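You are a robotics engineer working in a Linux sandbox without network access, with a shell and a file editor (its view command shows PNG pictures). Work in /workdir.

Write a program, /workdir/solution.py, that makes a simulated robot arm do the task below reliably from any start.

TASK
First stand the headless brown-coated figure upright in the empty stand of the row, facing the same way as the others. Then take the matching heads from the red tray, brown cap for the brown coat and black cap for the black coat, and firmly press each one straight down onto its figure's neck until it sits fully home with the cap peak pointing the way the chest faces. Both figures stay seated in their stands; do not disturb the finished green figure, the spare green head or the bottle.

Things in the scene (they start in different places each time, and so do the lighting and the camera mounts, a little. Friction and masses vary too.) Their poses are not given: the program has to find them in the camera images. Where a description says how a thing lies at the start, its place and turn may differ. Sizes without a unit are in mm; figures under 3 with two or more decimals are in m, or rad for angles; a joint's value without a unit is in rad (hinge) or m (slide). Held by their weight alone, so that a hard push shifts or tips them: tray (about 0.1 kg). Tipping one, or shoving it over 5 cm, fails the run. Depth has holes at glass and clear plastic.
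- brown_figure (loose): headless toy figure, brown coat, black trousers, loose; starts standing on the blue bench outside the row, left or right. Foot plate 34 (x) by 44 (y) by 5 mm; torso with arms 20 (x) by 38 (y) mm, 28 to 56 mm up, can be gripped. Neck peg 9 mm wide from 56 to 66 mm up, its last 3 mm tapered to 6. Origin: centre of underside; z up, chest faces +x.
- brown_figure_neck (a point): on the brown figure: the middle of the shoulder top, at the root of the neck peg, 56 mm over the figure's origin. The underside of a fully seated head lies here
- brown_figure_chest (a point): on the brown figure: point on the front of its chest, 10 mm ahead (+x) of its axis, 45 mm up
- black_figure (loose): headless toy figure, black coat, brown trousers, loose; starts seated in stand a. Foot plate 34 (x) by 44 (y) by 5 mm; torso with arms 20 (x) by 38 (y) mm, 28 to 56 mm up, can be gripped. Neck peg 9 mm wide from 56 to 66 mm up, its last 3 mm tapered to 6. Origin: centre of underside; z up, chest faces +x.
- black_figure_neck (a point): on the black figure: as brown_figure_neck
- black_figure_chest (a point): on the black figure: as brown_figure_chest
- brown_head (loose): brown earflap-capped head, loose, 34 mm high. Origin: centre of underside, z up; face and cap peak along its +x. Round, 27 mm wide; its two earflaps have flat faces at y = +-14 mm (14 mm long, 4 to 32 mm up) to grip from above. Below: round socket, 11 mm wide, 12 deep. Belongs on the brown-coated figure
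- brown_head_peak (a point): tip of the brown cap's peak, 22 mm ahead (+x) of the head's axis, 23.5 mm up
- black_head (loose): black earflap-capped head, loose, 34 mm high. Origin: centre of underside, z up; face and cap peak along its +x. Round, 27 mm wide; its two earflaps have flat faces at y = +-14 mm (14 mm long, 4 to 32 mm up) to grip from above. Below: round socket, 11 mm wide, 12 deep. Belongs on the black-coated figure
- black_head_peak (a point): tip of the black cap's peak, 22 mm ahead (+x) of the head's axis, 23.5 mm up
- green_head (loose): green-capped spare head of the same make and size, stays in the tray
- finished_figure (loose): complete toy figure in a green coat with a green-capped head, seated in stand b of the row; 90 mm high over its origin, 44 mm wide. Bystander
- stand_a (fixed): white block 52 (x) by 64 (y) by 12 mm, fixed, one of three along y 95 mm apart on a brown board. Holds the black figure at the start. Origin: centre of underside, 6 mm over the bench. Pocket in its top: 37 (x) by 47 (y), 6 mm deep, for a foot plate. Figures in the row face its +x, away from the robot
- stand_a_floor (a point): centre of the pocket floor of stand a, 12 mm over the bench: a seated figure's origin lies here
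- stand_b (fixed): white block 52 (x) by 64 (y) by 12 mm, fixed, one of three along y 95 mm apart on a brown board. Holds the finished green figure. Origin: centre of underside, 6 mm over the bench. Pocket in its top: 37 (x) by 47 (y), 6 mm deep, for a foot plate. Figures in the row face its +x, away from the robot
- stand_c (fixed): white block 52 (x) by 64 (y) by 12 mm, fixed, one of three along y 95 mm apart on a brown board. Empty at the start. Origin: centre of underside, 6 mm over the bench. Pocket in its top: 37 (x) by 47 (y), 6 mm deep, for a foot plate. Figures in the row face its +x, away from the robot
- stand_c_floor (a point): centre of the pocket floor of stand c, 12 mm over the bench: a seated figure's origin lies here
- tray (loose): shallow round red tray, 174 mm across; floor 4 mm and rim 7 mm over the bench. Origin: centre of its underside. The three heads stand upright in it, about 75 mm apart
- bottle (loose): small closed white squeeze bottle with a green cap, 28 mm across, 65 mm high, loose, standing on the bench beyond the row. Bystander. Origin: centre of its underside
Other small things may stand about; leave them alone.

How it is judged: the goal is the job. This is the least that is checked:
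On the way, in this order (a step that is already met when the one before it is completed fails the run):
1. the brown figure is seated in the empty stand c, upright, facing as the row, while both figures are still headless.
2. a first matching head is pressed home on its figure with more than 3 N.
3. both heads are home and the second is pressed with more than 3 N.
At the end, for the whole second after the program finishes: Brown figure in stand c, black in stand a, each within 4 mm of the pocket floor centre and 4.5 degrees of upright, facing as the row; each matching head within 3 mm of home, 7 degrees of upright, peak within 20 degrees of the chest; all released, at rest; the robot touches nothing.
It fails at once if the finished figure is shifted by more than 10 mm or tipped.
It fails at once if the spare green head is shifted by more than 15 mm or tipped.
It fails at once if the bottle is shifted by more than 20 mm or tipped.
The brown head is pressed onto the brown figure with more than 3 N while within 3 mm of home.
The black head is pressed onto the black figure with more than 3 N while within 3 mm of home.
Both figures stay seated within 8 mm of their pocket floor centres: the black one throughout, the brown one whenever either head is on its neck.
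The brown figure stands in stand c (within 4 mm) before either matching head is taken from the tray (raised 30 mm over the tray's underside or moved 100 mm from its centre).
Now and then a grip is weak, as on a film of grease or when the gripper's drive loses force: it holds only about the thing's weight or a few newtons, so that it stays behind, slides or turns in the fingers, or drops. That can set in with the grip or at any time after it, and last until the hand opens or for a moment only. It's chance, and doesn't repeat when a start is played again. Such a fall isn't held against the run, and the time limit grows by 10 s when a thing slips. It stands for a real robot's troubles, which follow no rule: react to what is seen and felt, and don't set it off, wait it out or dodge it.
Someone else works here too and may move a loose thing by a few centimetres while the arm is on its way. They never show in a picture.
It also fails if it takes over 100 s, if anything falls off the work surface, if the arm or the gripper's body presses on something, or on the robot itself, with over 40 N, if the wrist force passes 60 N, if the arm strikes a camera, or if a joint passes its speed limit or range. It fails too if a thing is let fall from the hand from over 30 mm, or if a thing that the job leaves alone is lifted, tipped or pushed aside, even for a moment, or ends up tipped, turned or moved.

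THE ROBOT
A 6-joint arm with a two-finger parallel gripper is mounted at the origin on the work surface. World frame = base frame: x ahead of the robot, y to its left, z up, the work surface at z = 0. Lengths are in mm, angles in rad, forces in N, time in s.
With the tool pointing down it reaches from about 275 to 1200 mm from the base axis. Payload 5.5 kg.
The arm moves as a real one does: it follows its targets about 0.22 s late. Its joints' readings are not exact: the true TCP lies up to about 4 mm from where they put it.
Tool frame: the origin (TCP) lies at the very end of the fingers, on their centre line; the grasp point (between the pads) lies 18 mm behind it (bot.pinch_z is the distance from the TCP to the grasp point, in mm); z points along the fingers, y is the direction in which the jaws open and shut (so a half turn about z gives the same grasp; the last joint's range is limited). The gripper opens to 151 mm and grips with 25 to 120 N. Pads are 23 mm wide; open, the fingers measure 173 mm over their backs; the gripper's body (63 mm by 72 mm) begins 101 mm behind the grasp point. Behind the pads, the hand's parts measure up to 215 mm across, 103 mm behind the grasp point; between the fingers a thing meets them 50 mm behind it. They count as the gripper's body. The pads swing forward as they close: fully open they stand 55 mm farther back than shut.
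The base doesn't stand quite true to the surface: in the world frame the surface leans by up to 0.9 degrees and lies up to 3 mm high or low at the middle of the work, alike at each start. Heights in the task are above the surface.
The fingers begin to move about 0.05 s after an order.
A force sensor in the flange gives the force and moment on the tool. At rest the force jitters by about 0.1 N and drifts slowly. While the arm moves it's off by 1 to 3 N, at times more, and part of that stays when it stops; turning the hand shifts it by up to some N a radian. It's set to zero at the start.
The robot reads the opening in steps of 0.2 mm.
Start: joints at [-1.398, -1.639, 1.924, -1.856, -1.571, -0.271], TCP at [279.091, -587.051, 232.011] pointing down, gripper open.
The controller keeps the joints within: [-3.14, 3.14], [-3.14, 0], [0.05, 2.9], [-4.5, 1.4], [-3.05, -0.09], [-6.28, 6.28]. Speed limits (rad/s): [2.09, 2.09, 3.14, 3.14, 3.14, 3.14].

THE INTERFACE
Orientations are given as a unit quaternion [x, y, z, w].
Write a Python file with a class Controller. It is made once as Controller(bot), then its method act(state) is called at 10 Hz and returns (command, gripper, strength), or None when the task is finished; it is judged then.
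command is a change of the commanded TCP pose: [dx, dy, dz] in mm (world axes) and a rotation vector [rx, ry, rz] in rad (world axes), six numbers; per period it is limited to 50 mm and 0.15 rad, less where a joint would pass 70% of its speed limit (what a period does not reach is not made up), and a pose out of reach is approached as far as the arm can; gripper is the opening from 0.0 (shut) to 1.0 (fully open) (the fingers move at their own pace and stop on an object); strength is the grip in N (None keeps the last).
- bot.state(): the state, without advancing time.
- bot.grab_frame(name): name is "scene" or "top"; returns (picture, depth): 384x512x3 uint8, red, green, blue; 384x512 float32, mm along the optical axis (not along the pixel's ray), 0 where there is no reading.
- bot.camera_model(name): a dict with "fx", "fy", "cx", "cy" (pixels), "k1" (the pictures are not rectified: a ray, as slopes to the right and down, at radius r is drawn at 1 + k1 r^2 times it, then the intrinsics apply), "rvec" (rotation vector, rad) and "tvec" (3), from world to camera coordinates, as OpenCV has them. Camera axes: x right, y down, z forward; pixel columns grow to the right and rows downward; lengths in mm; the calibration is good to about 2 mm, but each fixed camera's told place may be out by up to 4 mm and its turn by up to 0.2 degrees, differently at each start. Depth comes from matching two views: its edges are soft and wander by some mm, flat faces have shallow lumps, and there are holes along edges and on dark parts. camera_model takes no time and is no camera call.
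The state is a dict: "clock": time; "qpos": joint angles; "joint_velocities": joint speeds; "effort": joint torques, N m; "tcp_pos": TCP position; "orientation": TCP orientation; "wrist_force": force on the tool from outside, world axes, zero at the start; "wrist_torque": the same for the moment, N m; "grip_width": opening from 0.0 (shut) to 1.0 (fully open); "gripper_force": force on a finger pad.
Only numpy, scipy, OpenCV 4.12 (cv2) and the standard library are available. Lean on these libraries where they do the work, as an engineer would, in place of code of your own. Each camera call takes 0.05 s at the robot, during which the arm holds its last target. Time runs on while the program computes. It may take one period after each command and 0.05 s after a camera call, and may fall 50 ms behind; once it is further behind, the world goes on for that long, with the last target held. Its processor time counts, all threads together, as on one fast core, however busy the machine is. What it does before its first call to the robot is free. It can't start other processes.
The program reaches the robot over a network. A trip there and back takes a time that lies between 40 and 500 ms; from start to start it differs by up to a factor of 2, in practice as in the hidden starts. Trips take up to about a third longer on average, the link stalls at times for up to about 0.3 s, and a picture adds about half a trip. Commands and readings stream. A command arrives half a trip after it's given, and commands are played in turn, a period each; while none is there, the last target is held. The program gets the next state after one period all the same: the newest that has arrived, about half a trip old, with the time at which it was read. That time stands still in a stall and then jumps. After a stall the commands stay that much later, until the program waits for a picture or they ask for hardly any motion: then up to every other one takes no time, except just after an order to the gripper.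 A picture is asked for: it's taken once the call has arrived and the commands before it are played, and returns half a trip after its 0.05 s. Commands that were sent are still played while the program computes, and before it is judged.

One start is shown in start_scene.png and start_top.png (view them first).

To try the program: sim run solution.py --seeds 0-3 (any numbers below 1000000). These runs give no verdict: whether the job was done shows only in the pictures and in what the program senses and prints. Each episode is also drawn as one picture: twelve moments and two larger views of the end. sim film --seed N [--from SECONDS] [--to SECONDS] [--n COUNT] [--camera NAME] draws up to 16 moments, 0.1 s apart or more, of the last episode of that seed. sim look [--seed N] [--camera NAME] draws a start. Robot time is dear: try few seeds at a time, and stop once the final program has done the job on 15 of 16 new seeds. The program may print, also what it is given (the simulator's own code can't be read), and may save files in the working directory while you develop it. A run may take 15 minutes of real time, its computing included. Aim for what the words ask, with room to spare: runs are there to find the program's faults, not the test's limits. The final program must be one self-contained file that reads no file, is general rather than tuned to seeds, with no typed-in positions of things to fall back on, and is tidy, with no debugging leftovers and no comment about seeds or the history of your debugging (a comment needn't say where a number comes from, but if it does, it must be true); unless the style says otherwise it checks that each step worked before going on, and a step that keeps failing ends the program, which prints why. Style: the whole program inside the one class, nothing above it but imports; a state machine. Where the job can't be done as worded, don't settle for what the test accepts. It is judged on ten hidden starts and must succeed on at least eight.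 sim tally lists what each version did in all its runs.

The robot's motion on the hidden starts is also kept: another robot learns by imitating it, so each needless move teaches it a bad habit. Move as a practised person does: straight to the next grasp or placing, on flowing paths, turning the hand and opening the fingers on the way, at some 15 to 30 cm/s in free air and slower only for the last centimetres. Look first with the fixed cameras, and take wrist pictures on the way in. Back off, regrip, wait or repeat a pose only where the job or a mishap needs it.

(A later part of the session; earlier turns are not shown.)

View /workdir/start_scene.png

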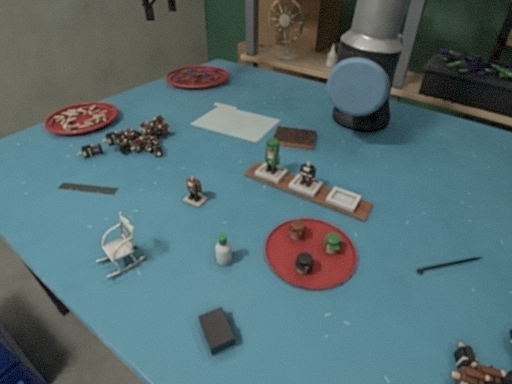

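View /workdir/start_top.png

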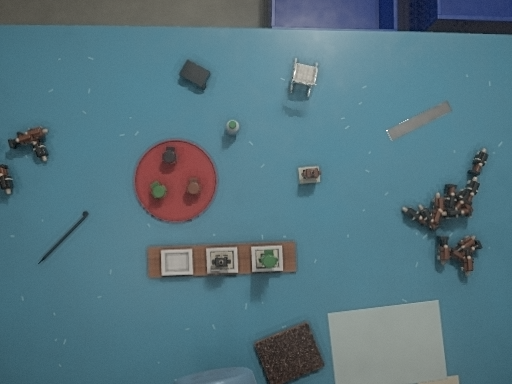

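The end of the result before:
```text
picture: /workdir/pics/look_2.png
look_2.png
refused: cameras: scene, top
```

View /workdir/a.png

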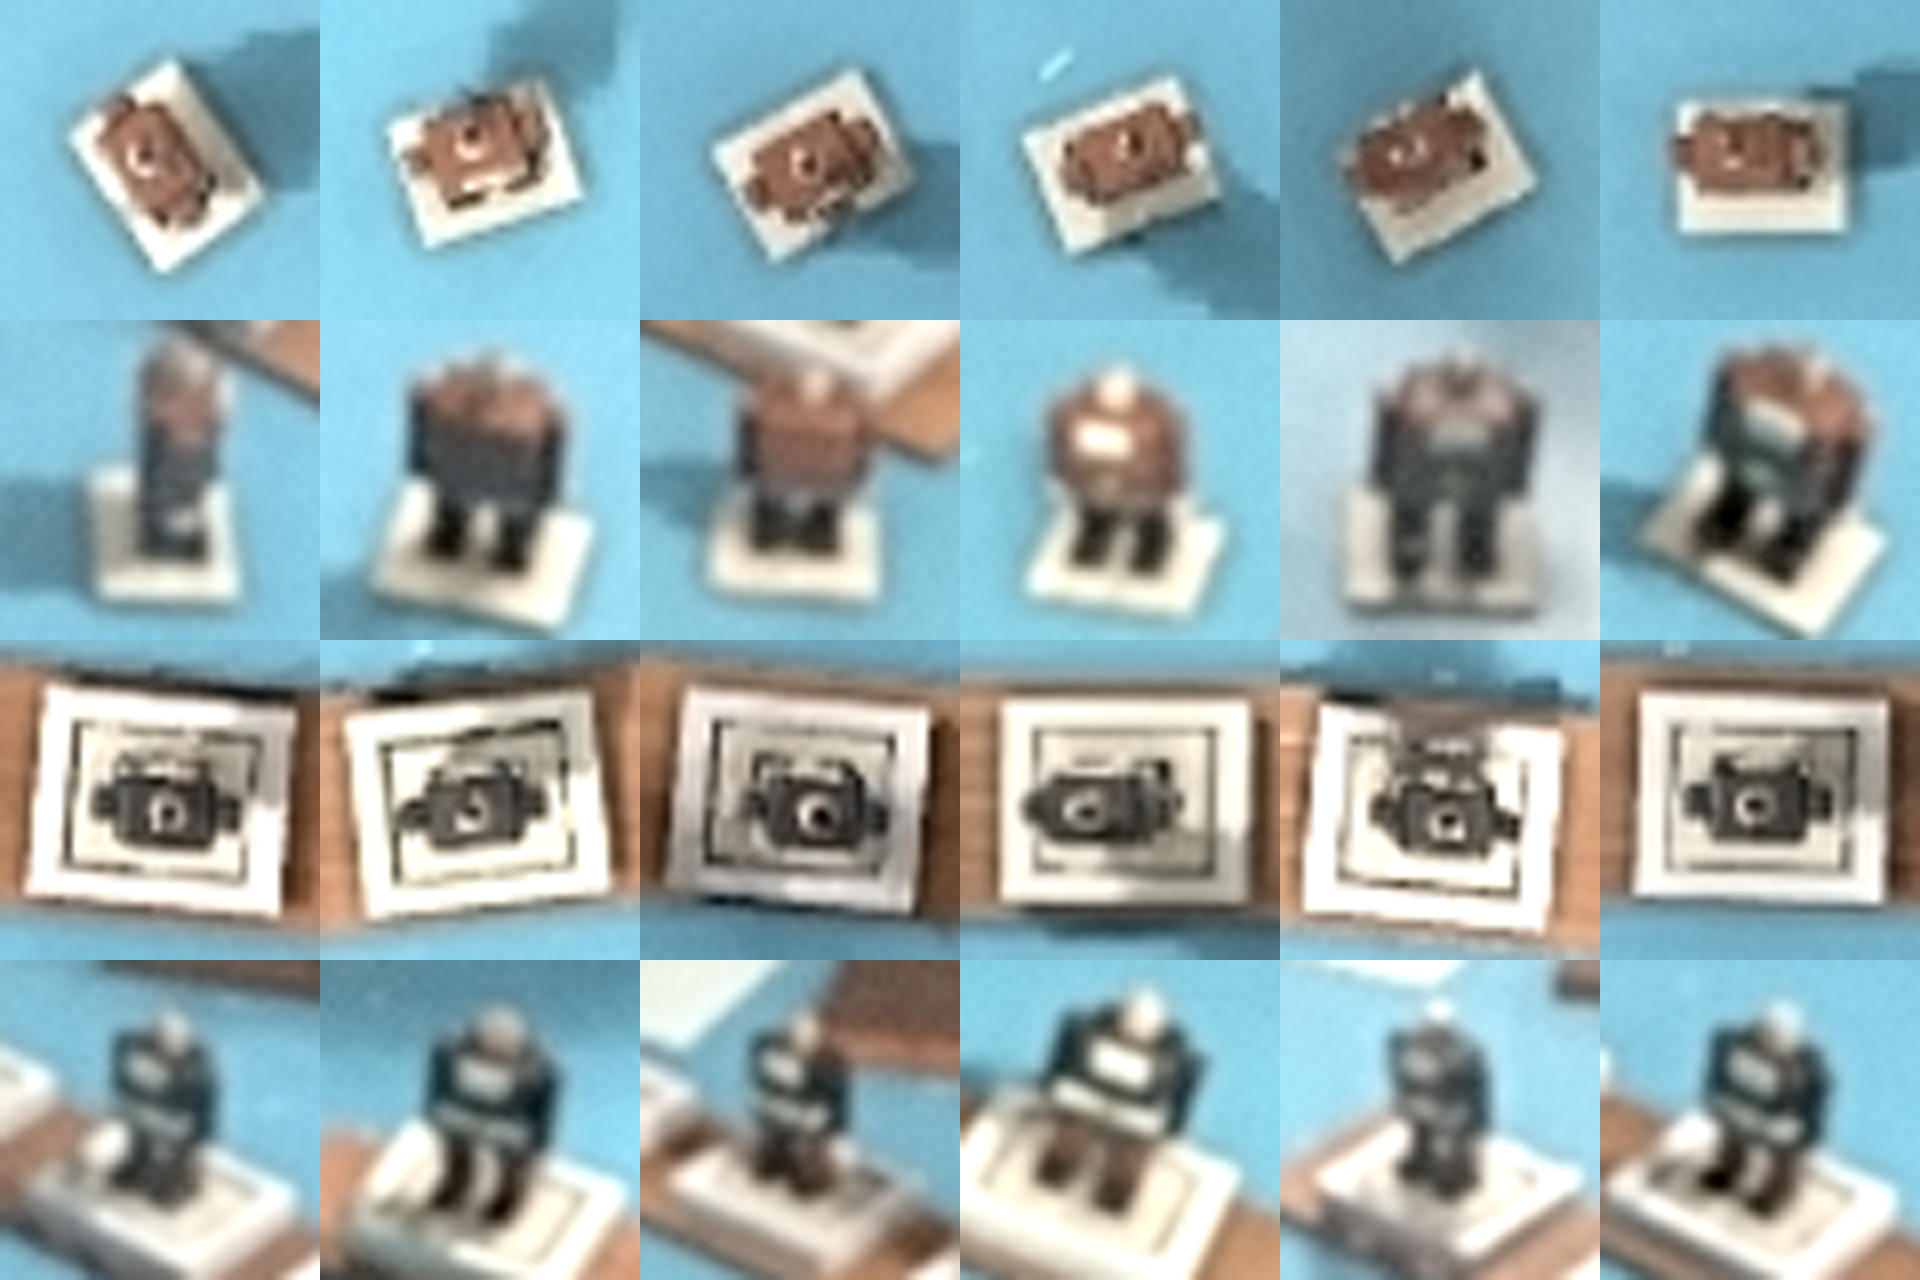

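```bash
cd /workdir; cat > v3.py <<'E'
import pickle,cv2,numpy as np
def cloud(m,z):
    R=cv2.Rodrigues(m["rvec"])[0]
    v,u=np.mgrid[:384,:512];a=(u-m["cx"])/m["fx"];b=(v-m["cy"])/m["fy"];s=np.ones_like(a)
    for k in range(5): s=1+m["k1"]*(a*a+b*b)/s**2
    return (np.dstack([a/s*z,b/s*z,z])-m["tvec"])@R
rows=[]
for i in range(6):
    d=pickle.load(open(f"data/s{i}.pkl","rb"))
    r=[]
    for n in("top","scene"):
        for k in range(2):
            z=d[n][k][1];P=cloud(d[n+"_m"],z)
            ok=(z>0)&(P[...,0]>330)&(P[...,0]<850)&(abs(P[...,1])<330)&(abs(P[...,2])<20)
            A=np.c_[P[ok][:,0]-580,P[ok][:,1],np.ones(ok.sum())];w=np.ones(len(A),bool)
            for it in range(6):
                c=np.linalg.lstsq(A[w],P[ok][w,2],rcond=None)[0];e=P[ok][:,2]-A@c;w=abs(e)<2.5*1.48*np.median(abs(e))
            H=P[...,2]-c[0]*(P[...,0]-580)-c[1]*P[...,1]-c[2]
            if k==0: print(i,n,np.round(np.degrees(c[:2]),2),c[2].round(1),e[w].std().round(2),"frame diff",np.median(abs(z-d[n][1][1])[ok]), [f[0].mean().round(1) for f in d[n]])
            H[z==0]=0
            r.append(cv2.applyColorMap(np.clip(cv2.GaussianBlur(H,(0,0),1.5)*25+128,0,255).astype(np.uint8),cv2.COLORMAP_TURBO))
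    rows.append(np.hstack(r))
cv2.imwrite("a.png",np.vstack(rows[:3]))
d=pickle.load(open(f"data/s3.pkl","rb"))
print(np.round(d["scene"][0][1][178:222:1,228:248]-600).astype(int))
E
python3 v3.py
```

View /workdir/a.png

```text
0 top [-0.1  -0.81] -2.1 2.69 frame diff 2.326416 [np.float64(110.9), np.float64(110.9), np.float64(110.9)]
0 scene [-0.21 -0.66] 2.0 1.08 frame diff 1.0680847 [np.float64(106.0), np.float64(106.0), np.float64(106.0)]
1 top [-0.08 -0.68] -3.0 2.76 frame diff 2.4238281 [np.float64(110.6), np.float64(110.6), np.float64(110.6)]
1 scene [ 0.04 -0.71] -3.4 1.02 frame diff 1.0220337 [np.float64(114.2), np.float64(114.2), np.float64(114.2)]
2 top [ 0.07 -0.87] 3.0 2.74 frame diff 2.3568115 [np.float64(102.8), np.float64(102.8), np.float64(102.8)]
2 scene [-0.03 -0.61] -3.3 1.12 frame diff 1.0756226 [np.float64(106.5), np.float64(106.5), np.float64(106.5)]
3 top [-0.07 -0.91] 3.6 2.75 frame diff 2.3886719 [np.float64(110.7), np.float64(110.7), np.float64(110.7)]
3 scene [ 0.03 -0.89] -0.4 1.13 frame diff 1.059372 [np.float64(107.7), np.float64(107.7), np.float64(107.7)]
4 top [-0.13 -0.9 ] 0.4 2.78 frame diff 2.409729 [np.float64(106.4), np.float64(106.4), np.float64(106.4)]
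4 scene [-0.14 -0.75] 1.5 1.08 frame diff 1.0536499 [np.float64(106.1), np.float64(106.1), np.float64(106.1)]
5 top [-0.08 -0.84] -2.5 2.79 frame diff 2.415039 [np.float64(100.8), np.float64(100.8), np.float64(100.8)]
5 scene [-0.13 -0.9 ] 1.5 1.07 frame diff 1.0401611 [np.float64(101.5), np.float64(101.5), np.float64(101.5)]
[[ 161  162  163  162  161  160  163  162  159  159  161  159  161  159
   158  159  160  160  159  161]
 [ 158  157  158  158  156  156  156  156  157  157  157  155  156  156
   155  156  155  156  159  158]
 [ 156  155  156  155  153  156  153  155  155  155  153  151  152  150
   150  153  153  153  153  155]
 [ 151  153  152  153  152  151  152  150  150  151  151  149  148  149
   149  151  147  149  151  149]
 [ 151  150  147  149  151  149  149  146  147  145  145  147  145  145
   146  146  146  146  149  144]
 [ 149  147  144  146  144  143  147  145  145  145  142  143  141  144
   141  146  141  141  140  143]
 [ 142  142  142  145  141  142  141  143  138  136  135  138  139  141
   138  138  138  138  141  136]
 [ 139  138  138  140  138  139  137  124 -600 -600 -600  130  137  134
   133  135  133  136  136  135]
 [ 136  134  135  138  133  130 -600 -600   47 -600 -600 -600  121  119
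   120  127  131  131  131  130]
 [ 131  130  130  126 -600 -600 -600   35   31   30   44 -600 -600 -600
  -600 -600  120  127  128  127]
 [ 113 -600  116 -600 -600   46   33   27   27   27   31   44   46   45
    47 -600 -600  122  126  125]
 [-600 -600 -600 -600   39   32   29   30   25   32   31   32   32   34
    37   45 -600  112  119  121]
 [  50   40   38   35   33   30   29   28   26   29   31   28   30   31
    32   37 -600 -600  107  116]
 [  45   34   30   29   29   27   27   27   29 -600   28   28   28   28
    31   33   35   46 -600  114]
 [  44   33   30   28   28   28   26   27   25   27   26   26   27   27
    28   27   28   37 -600  113]
 [  49   35   32   29   29   27   28   27   26   24   23   23   25   27
    28   29   30   40 -600  109]
 [  46   35   33   29   29   29   29   28   27   27   26   26   26   27
    31   30   32   40 -600  110]
 [  48   39   34   34   31   31   30   31   27   27   27   29   28   27
    30   32   33   44 -600  106]
 [  45   40   34   33   32   32   33   33   29   30   29   29   29   30
    32   34   33   42 -600  101]
 [  45   40   37   35   35   34   35   33   33   30   30   30   32   29
  -600   37   38   44 -600   99]
 [  47   39   39   37   37   35   34   35   33   33   31   32   32   34
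    35   38   37   45   74   94]
 [  50   41   39   38   37   38   36   34   35   35   34   34   34   32
    39   40   37   44   65   91]
 [  50 -600   43   39   40   37   36   35   37   36   34   36   33   35
    38   40   42   50   74   90]
 [-600   53   49   42   41   41   43   38   39   38   37   35   37   39
    42   41   43   47   64   85]
 [  79   70 -600   48   46   46   44   41   43   44   44   40   40   43
    44   43   46   48   64   82]
 [  80   75   69   56   51   48   48   48   51   60   63   47   43   46
    47   47   50   57   76   84]
 [  77   74   69   61   53   52   49   53   55   67   68   52   46   47
    52   56   62   70   77   82]
 [  75   74   69   65   55   55   52   53   56   63   68   54   50   49
    52   60   68   72   75   72]
 [  72   70   69   63   58   58   55   55   56   65   67   57   51   51
    53   63   65   69   70   70]
 [  69   67   66   58   56   54   55   52   59   63   64   56   53   54
    53   59   65   67   68   67]
 [  64   63   61   55   55   56   54   54   56   62   59   55   54   51
    55   60   65   63   62   66]
 [  62   63   59   56   53   53   53   53   57   60   59   52   51   50
    55   59   62   61   60   63]
 [  59   59   57   55   55   53   54   55   59   60   53   53   49   51
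    54   58   59   58   60   63]
 [  59   57   56   57   57   58   55   55   56   56   56   54   53   52
    54   56   56   57   58   60]
 [  59   53   53   55   56   56   54   52   54   53   53   56   53   53
    54   54   53   54   59   60]
 [  56   54   54   54   52   53   53   53   54   51   53   51   51   52
    53   54   53   55   57   60]
 [  56   54   54   55   54   53   54   55   53   53   53   51   52   51
    51   50   49   53   58   54]
 [  54   57   54   54   56   54   54   53   52   53   52   53   51   49
    50   47   49   53   52   56]
 [  51   52   53   50   51   51   53   53   51   51   54   49   50   53
    49   51   48   51   52   52]
 [  51   51   49   48   50   50   50   49   50   49   48   49   48   47
    49   49   50   50   51   51]
 [  48   48   48   46   48   47   46   47   50   47   48   47   47   46
    46   46   48   48   48   46]
 [  45   48   45   44   45   45   45   45   44   42   42   44   45   44
    43   45   46   46   46   46]
 [  45   43   43   42   44   44   41   43   42   41   44   40   41   42
    42   41   42   41   45   44]
 [  42   43   40   43   40   40   40   41   41   38   39   41   38   40
    40   41   39   39   41   40]]
```

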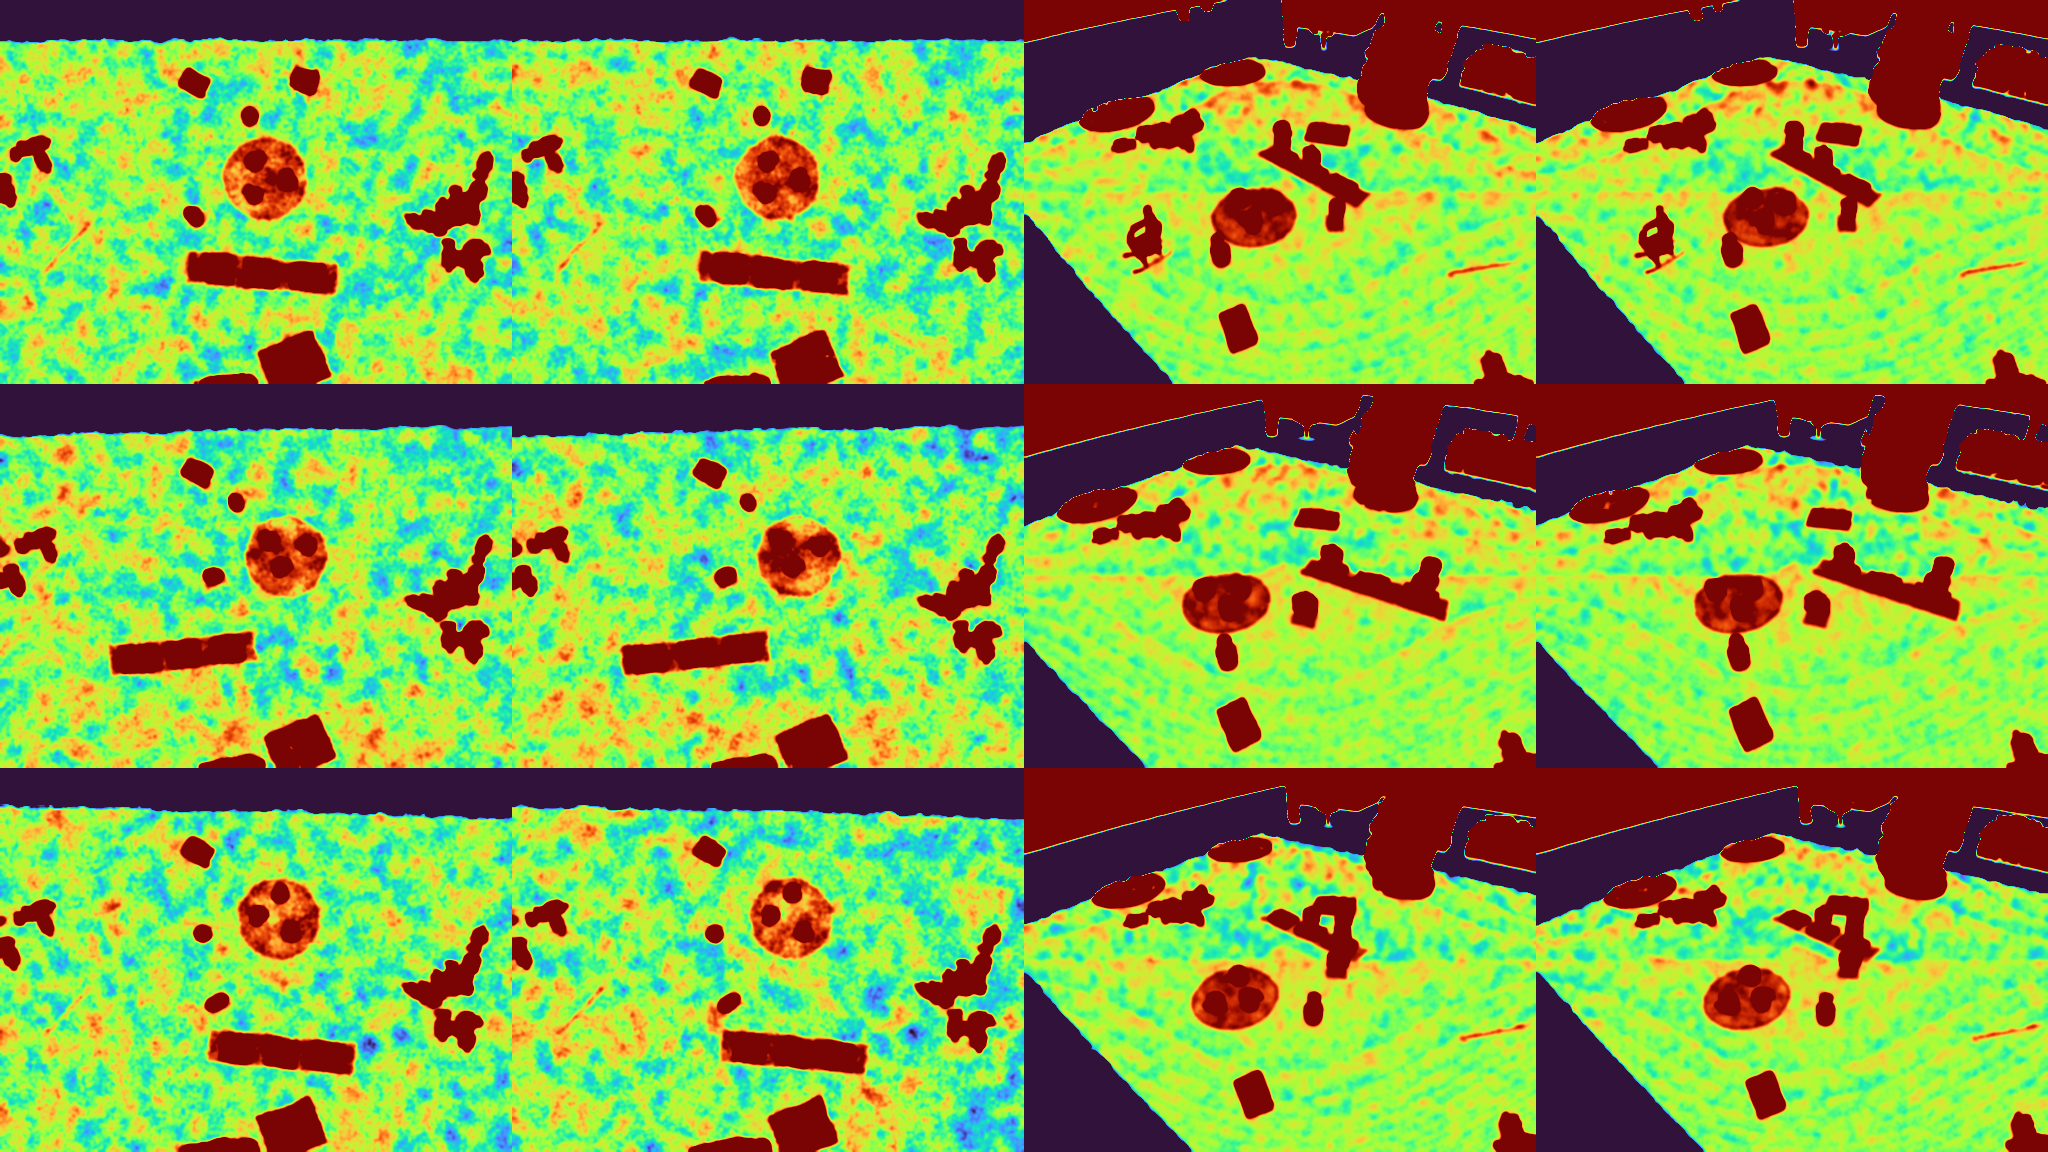

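```bash
cd /workdir; cat > ex.py <<'E'
import numpy as np, pickle, cv2
from scipy.spatial.transform import Rotation as Rot
class Controller:
    def __init__(s,bot):
        s.bot=bot; s.m={n:bot.camera_model(n) for n in("top","scene")}
        st=bot.state(); s.p=st["tcp_pos"].copy(); R=Rot.from_quat(st["orientation"]).as_matrix()
        s.yaw=np.arctan2(R[1,0],R[0,0]); s.g=1.; s.f=40; s.log=[]; s.pics=[]; s.gen=s.run(); s.st=st
    def pt(s,u,v,h):
        m=s.m["top"];R=cv2.Rodrigues(m["rvec"])[0];C=-R.T@m["tvec"]
        a=np.array([(u-m["cx"])/m["fx"],(v-m["cy"])/m["fy"]]);a/=1+m["k1"]*a@a
        d=R.T@np.r_[a,1];return (C+d*(h-C[2])/d[2])[:2]
    def mv(s,p,yaw=None,v=200,wait=6):
        p=np.array(p,float);yaw=s.yaw if yaw is None else yaw
        n=int(max(np.linalg.norm(p-s.p)/v*15,abs(yaw-s.yaw)/.08,1))+1
        p0,y0=s.p.copy(),s.yaw
        for i in range(1,n+1):
            t=i/n;t=t*t*(3-2*t);q=p0+(p-p0)*t;y=y0+(yaw-y0)*t
            c=np.r_[q-s.p,0,0,y-s.yaw];s.p=q;s.yaw=y;yield c
        yield from s.w(wait)
    def w(s,n):
        for i in range(n): yield np.zeros(6)
    def pic(s,tag,cams=("scene",)):
        for n in cams: s.pics.append((tag,n,s.bot.grab_frame(n),s.bot.state()))
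    def touch(s,lim=10,n=120):
        f0=s.st["wrist_force"].copy()
        for i in range(n):
            s.p[2]-=.2; yield np.array([0,0,-.2,0,0,0])
            f=s.st["wrist_force"]-f0
            if f[2]>.5: print("t",s.st["clock"],s.p[2].round(2),s.st["tcp_pos"].round(2),f.round(1))
            if f[2]>lim:break
        for i in range(6):
            yield np.zeros(6); print("h",s.st["tcp_pos"].round(2),(s.st["wrist_force"]-f0).round(1))
    def run(s):
        s.pic("start",("top","scene"))
        F=s.pt(197.3,216.6,3); fy=np.radians(-53); H=s.pt(254,161.5,36); hy=np.radians(-58)
        print(F,H)
        s.g=70/151
        yield from s.mv([*F,110],fy); s.pic("hover",("top","scene"))
        yield from s.mv([*F,30]); s.pic("down")
        s.g=0; yield from s.w(10); s.pic("closed"); print(s.st["grip_width"]*151,s.st["gripper_force"],s.st["wrist_force"])
        yield from s.mv([*F,130])
        yield from s.mv([830,190,330],np.radians(30))
        for a in (30,75,120,210):
            yield from s.mv(s.p,np.radians(a)); s.pic("fig%d"%a)
        yield from s.mv([*F,130],fy)
        yield from s.mv([*F,33]); yield from s.touch()
        s.g=55/151; yield from s.w(6)
        yield from s.mv([*F,110]);yield from s.mv([*H,110],hy); s.pic("hhover",("top","scene"))
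        yield from s.mv([*H,16]); s.g=0; yield from s.w(10); s.pic("hclosed"); print(s.st["grip_width"]*151,s.st["gripper_force"],s.st["wrist_force"])
        yield from s.mv([*H,130])
        yield from s.mv([830,190,330],np.radians(30))
        for a in (30,75,120,210):
            yield from s.mv(s.p,np.radians(a)); s.pic("head%d"%a)
        N=s.pt(261,273.5,30)
        yield from s.mv([*N,130],np.radians(-4));yield from s.mv([*N,96]); s.pic("neck",("top","scene"))
        yield from s.touch()
        s.pic("neck2")
        pickle.dump((s.m,s.pics,s.log),open("/workdir/data/ex.pkl","wb"))
    def act(s,st):
        s.st=st; c=next(s.gen,None); s.log.append((st,s.p.copy(),s.yaw,s.g))
        return None if c is None else (c,s.g,s.f)
E
sim run ex.py --seeds 0
cat > v4.py <<'E'
import pickle,cv2,numpy as np
m,pics,log=pickle.load(open("data/ex.pkl","rb"))
ims=[p[2][0][:,:,::-1] for p in pics]
print([(p[0],p[1]) for p in pics])
while len(ims)%4: ims.append(ims[0]*0)
cv2.imwrite("a.png",np.vstack([np.hstack(ims[i:i+4]) for i in range(0,len(ims),4)]))
E
python3 v4.py
```

View /workdir/a.png

```text
seed 0: ran (71.69 s, 0.07 s of it while the program computed)
  peaks (forces smoothed over 0.04 s; joint_speed as a share of its limit): {'wrist_N': 17.34, 'joint_speed': 0.37}
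  printed:
    [562.94546118  90.11737342] [674.07264853 -28.4503292 ]
    36.360159151193635 41.685646902769804 [-1.34187651  0.303623    4.73620089]
    t 30.15 31.4 [562.89  90.12  32.1 ] [-0.2  0.2  0.6]
    t 30.15 31.2 [562.89  90.12  32.1 ] [-0.2  0.2  0.6]
    t 30.6833 30.4 [562.9   90.12  30.98] [0.1 0.3 0.7]
    t 30.7833 30.2 [562.88  90.11  30.76] [0.3 0.7 0.9]
    t 30.875 30.0 [562.89  90.12  30.57] [0.2 0.2 0.8]
    t 30.9833 29.8 [563.    90.1   30.45] [-0.4  0.1  4. ]
    t 31.0833 29.6 [563.19  90.07  30.42] [-0.7  0.1  6.4]
    t 31.1833 29.4 [563.38  90.03  30.39] [-0.9  0.3  9. ]
    t 31.2833 29.2 [563.56  90.    30.36] [-0.9  0.6 11.2]
    h [563.76  89.98  30.33] [-1.4  0.6 13.8]
    h [563.94  89.94  30.31] [-1.8  0.6 16.3]
    h [564.06  89.93  30.29] [-2.1  0.6 16.9]
    h [564.11  89.92  30.29] [-2.2  0.6 17.6]
    h [564.11  89.92  30.28] [-2.3  0.4 18.2]
    h [564.12  89.92  30.29] [-2.2  0.6 18.2]
    27.804827586206898 5.353604033589363 [-0.95036205 -0.5017239   0.47089388]
    t 57.6583 95.6 [445.46 -41.39  95.98] [ 0.1 -0.6  0.5]
    t 57.8583 95.2 [445.47 -41.4   95.74] [ 0.5 -0.3  0.6]
    t 58.15 94.6 [445.46 -41.4   95.17] [-0.   0.   0.5]
    t 58.2583 94.4 [445.47 -41.4   94.97] [-0.1  0.1  0.6]
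    t 58.3583 94.2 [445.46 -41.4   94.75] [ 0.1 -0.   0.7]
    t 58.55 93.8 [445.46 -41.39  94.37] [0.1 0.1 0.7]
    t 60.95 89.0 [445.51 -41.42  89.63] [ 1.  -0.8  0.9]
    t 61.05 88.8 [445.51 -41.42  89.44] [ 1.2 -0.9  0.9]
    t 61.1583 88.6 [445.52 -41.43  89.23] [ 0.8 -1.   0.9]
    t 62.4583 86.0 [445.46 -41.4   86.58] [ 0.2 -0.5  0.6]
    t 63.0583 84.8 [445.45 -41.4   85.37] [-0.4 -0.2  0.8]
    t 63.15 84.6 [445.46 -41.4   85.19] [ 0.1 -0.4  0.8]
    t 63.4583 84.0 [445.45 -41.4   84.57] [0.3 0.1 0.6]
    t 63.5583 83.8 [445.45 -41.4   84.37] [ 0.1 -0.5  0.6]
    t 64.15 82.6 [445.46 -41.39  83.19] [-0.1 -0.5  0.6]
    t 64.25 82.4 [445.45 -41.39  82.99] [-0.1 -0.7  0.6]
    t 64.3583 82.2 [445.45 -41.4   82.77] [-0.1 -0.8  1. ]
    t 64.45 82.0 [445.45 -41.4   82.59] [-0.  -1.   0.9]
    t 64.5583 81.8 [445.46 -41.4   82.38] [-0.1 -0.4  1.1]
    t 64.6583 81.6 [445.46 -41.4   82.18] [ 0.1 -0.5  0.9]
    t 64.7583 81.4 [445.45 -41.4   81.97] [ 0.4 -0.3  0.7]
    t 64.85 81.2 [445.45 -41.39  81.79] [ 0.3 -0.4  0.5]
    t 64.9583 81.0 [445.45 -41.39  81.57] [ 0.1 -0.5  0.6]
    t 65.5667 79.6 [445.45 -41.4   80.36] [ 0.1 -0.3  0.6]
    t 65.7583 79.4 [445.49 -41.4   80.02] [ 0.4 -0.7  1.1]
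    t 65.8583 79.2 [445.48 -41.41  79.9 ] [ 0.2 -0.5  1.2]
    t 65.9583 79.0 [445.49 -41.41  79.73] [ 0.2 -0.5  0.9]
    t 66.0583 78.8 [445.49 -41.41  79.52] [ 0.4 -0.9  1.1]
    t 66.1583 78.6 [445.5  -41.41  79.32] [ 0.7 -0.8  0.7]
    t 66.25 78.4 [445.49 -41.42  79.13] [ 0.4 -1.   1.1]
    t 66.35 78.2 [445.49 -41.41  78.92] [ 0.7 -0.3  0.9]
    t 66.45 78.0 [445.49 -41.42  78.73] [ 0.5 -0.4  1.1]
    t 66.55 77.8 [445.49 -41.41  78.53] [ 0.5 -0.5  0.8]
    t 66.6583 77.6 [445.5  -41.42  78.32] [ 0.7 -0.7  1. ]
    t 66.7583 77.4 [445.49 -41.42  78.11] [ 0.6 -0.6  0.6]
    t 66.9583 77.0 [445.5  -41.42  77.72] [ 0.7 -0.3  0.5]
    t 67.05 76.8 [445.5  -41.42  77.54] [ 0.8 -0.4  0.7]
    t 67.25 76.4 [445.51 -41.42  77.14] [ 1.  -0.5  1.3]
    t 67.3583 76.2 [445.5  -41.41  76.92] [ 0.4 -0.6  1.2]
    t 67.45 76.0 [445.51 -41.42  76.74] [ 0.7 -0.2  1.4]
    t 67.5417 75.8 [445.51 -41.42  76.56] [ 0.1 -0.3  0.9]
    t 67.65 75.6 [445.51 -41.42  76.34] [ 0.7 -0.5  0.9]
    t 67.7583 75.4 [445.51 -41.42  76.13] [ 0.6 -0.8  0.9]
    t 67.8583 75.2 [445.51 -41.42  75.93] [0.7 0.1 1.3]
    t 67.9583 75.0 [445.51 -41.42  75.73] [ 0.5 -1.   1.5]
    t 68.05 74.8 [445.51 -41.42  75.54] [ 0.2 -0.3  1. ]
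    t 68.1583 74.6 [445.51 -41.42  75.33] [ 0.5 -0.4  1.3]
    t 68.25 74.4 [445.51 -41.42  75.15] [ 0.3 -0.8  1.1]
    t 68.35 74.2 [445.51 -41.43  74.95] [ 0.6 -0.4  0.8]
    t 68.4583 74.0 [445.52 -41.42  74.74] [ 0.2 -0.7  1. ]
    t 68.55 73.8 [445.51 -41.43  74.55] [ 0.3 -1.   1. ]
    t 68.6583 73.6 [445.51 -41.42  74.33] [ 0.3 -1.   1. ]
    t 68.7583 73.4 [445.51 -41.42  74.13] [ 0.5 -0.6  0.9]
    t 68.8583 73.2 [445.51 -41.42  73.92] [-0.  -0.1  0.8]
    t 68.9583 73.0 [445.51 -41.41  73.73] [-0.2 -0.3  1. ]
    t 69.0583 72.8 [445.52 -41.43  73.53] [0.1 0.1 0.7]
    t 69.15 72.6 [445.51 -41.42  73.35] [ 0.4 -0.4  0.6]
    t 69.2583 72.4 [445.51 -41.43  73.13] [ 0.1 -0.4  0.6]
    t 69.4583 72.0 [445.51 -41.42  72.73] [ 0.5 -0.2  0.7]
    h [445.51 -41.42  72.54] [ 0.4 -0.3  0.4]
    h [445.52 -41.43  72.34] [ 0.3 -0.5  0.3]
    h [445.51 -41.43  72.18] [ 0.5 -0.7  0. ]
    h [445.5  -41.42  72.1 ] [ 0.4 -0.4  0.2]
    h [445.51 -41.42  72.06] [ 0.5 -0.3  0.2]
    h [445.52 -41.43  72.06] [ 0.7 -0.2  0.5]
seed 0 drawn, picture: /workdir/pics/film_7_0.png
1 run
[('start', 'top'), ('start', 'scene'), ('hover', 'top'), ('hover', 'scene'), ('down', 'scene'), ('closed', 'scene'), ('fig30', 'scene'), ('fig75', 'scene'), ('fig120', 'scene'), ('fig210', 'scene'), ('hhover', 'top'), ('hhover', 'scene'), ('hclosed', 'scene'), ('head30', 'scene'), ('head75', 'scene'), ('head120', 'scene'), ('head210', 'scene'), ('neck', 'top'), ('neck', 'scene'), ('neck2', 'scene')]
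```

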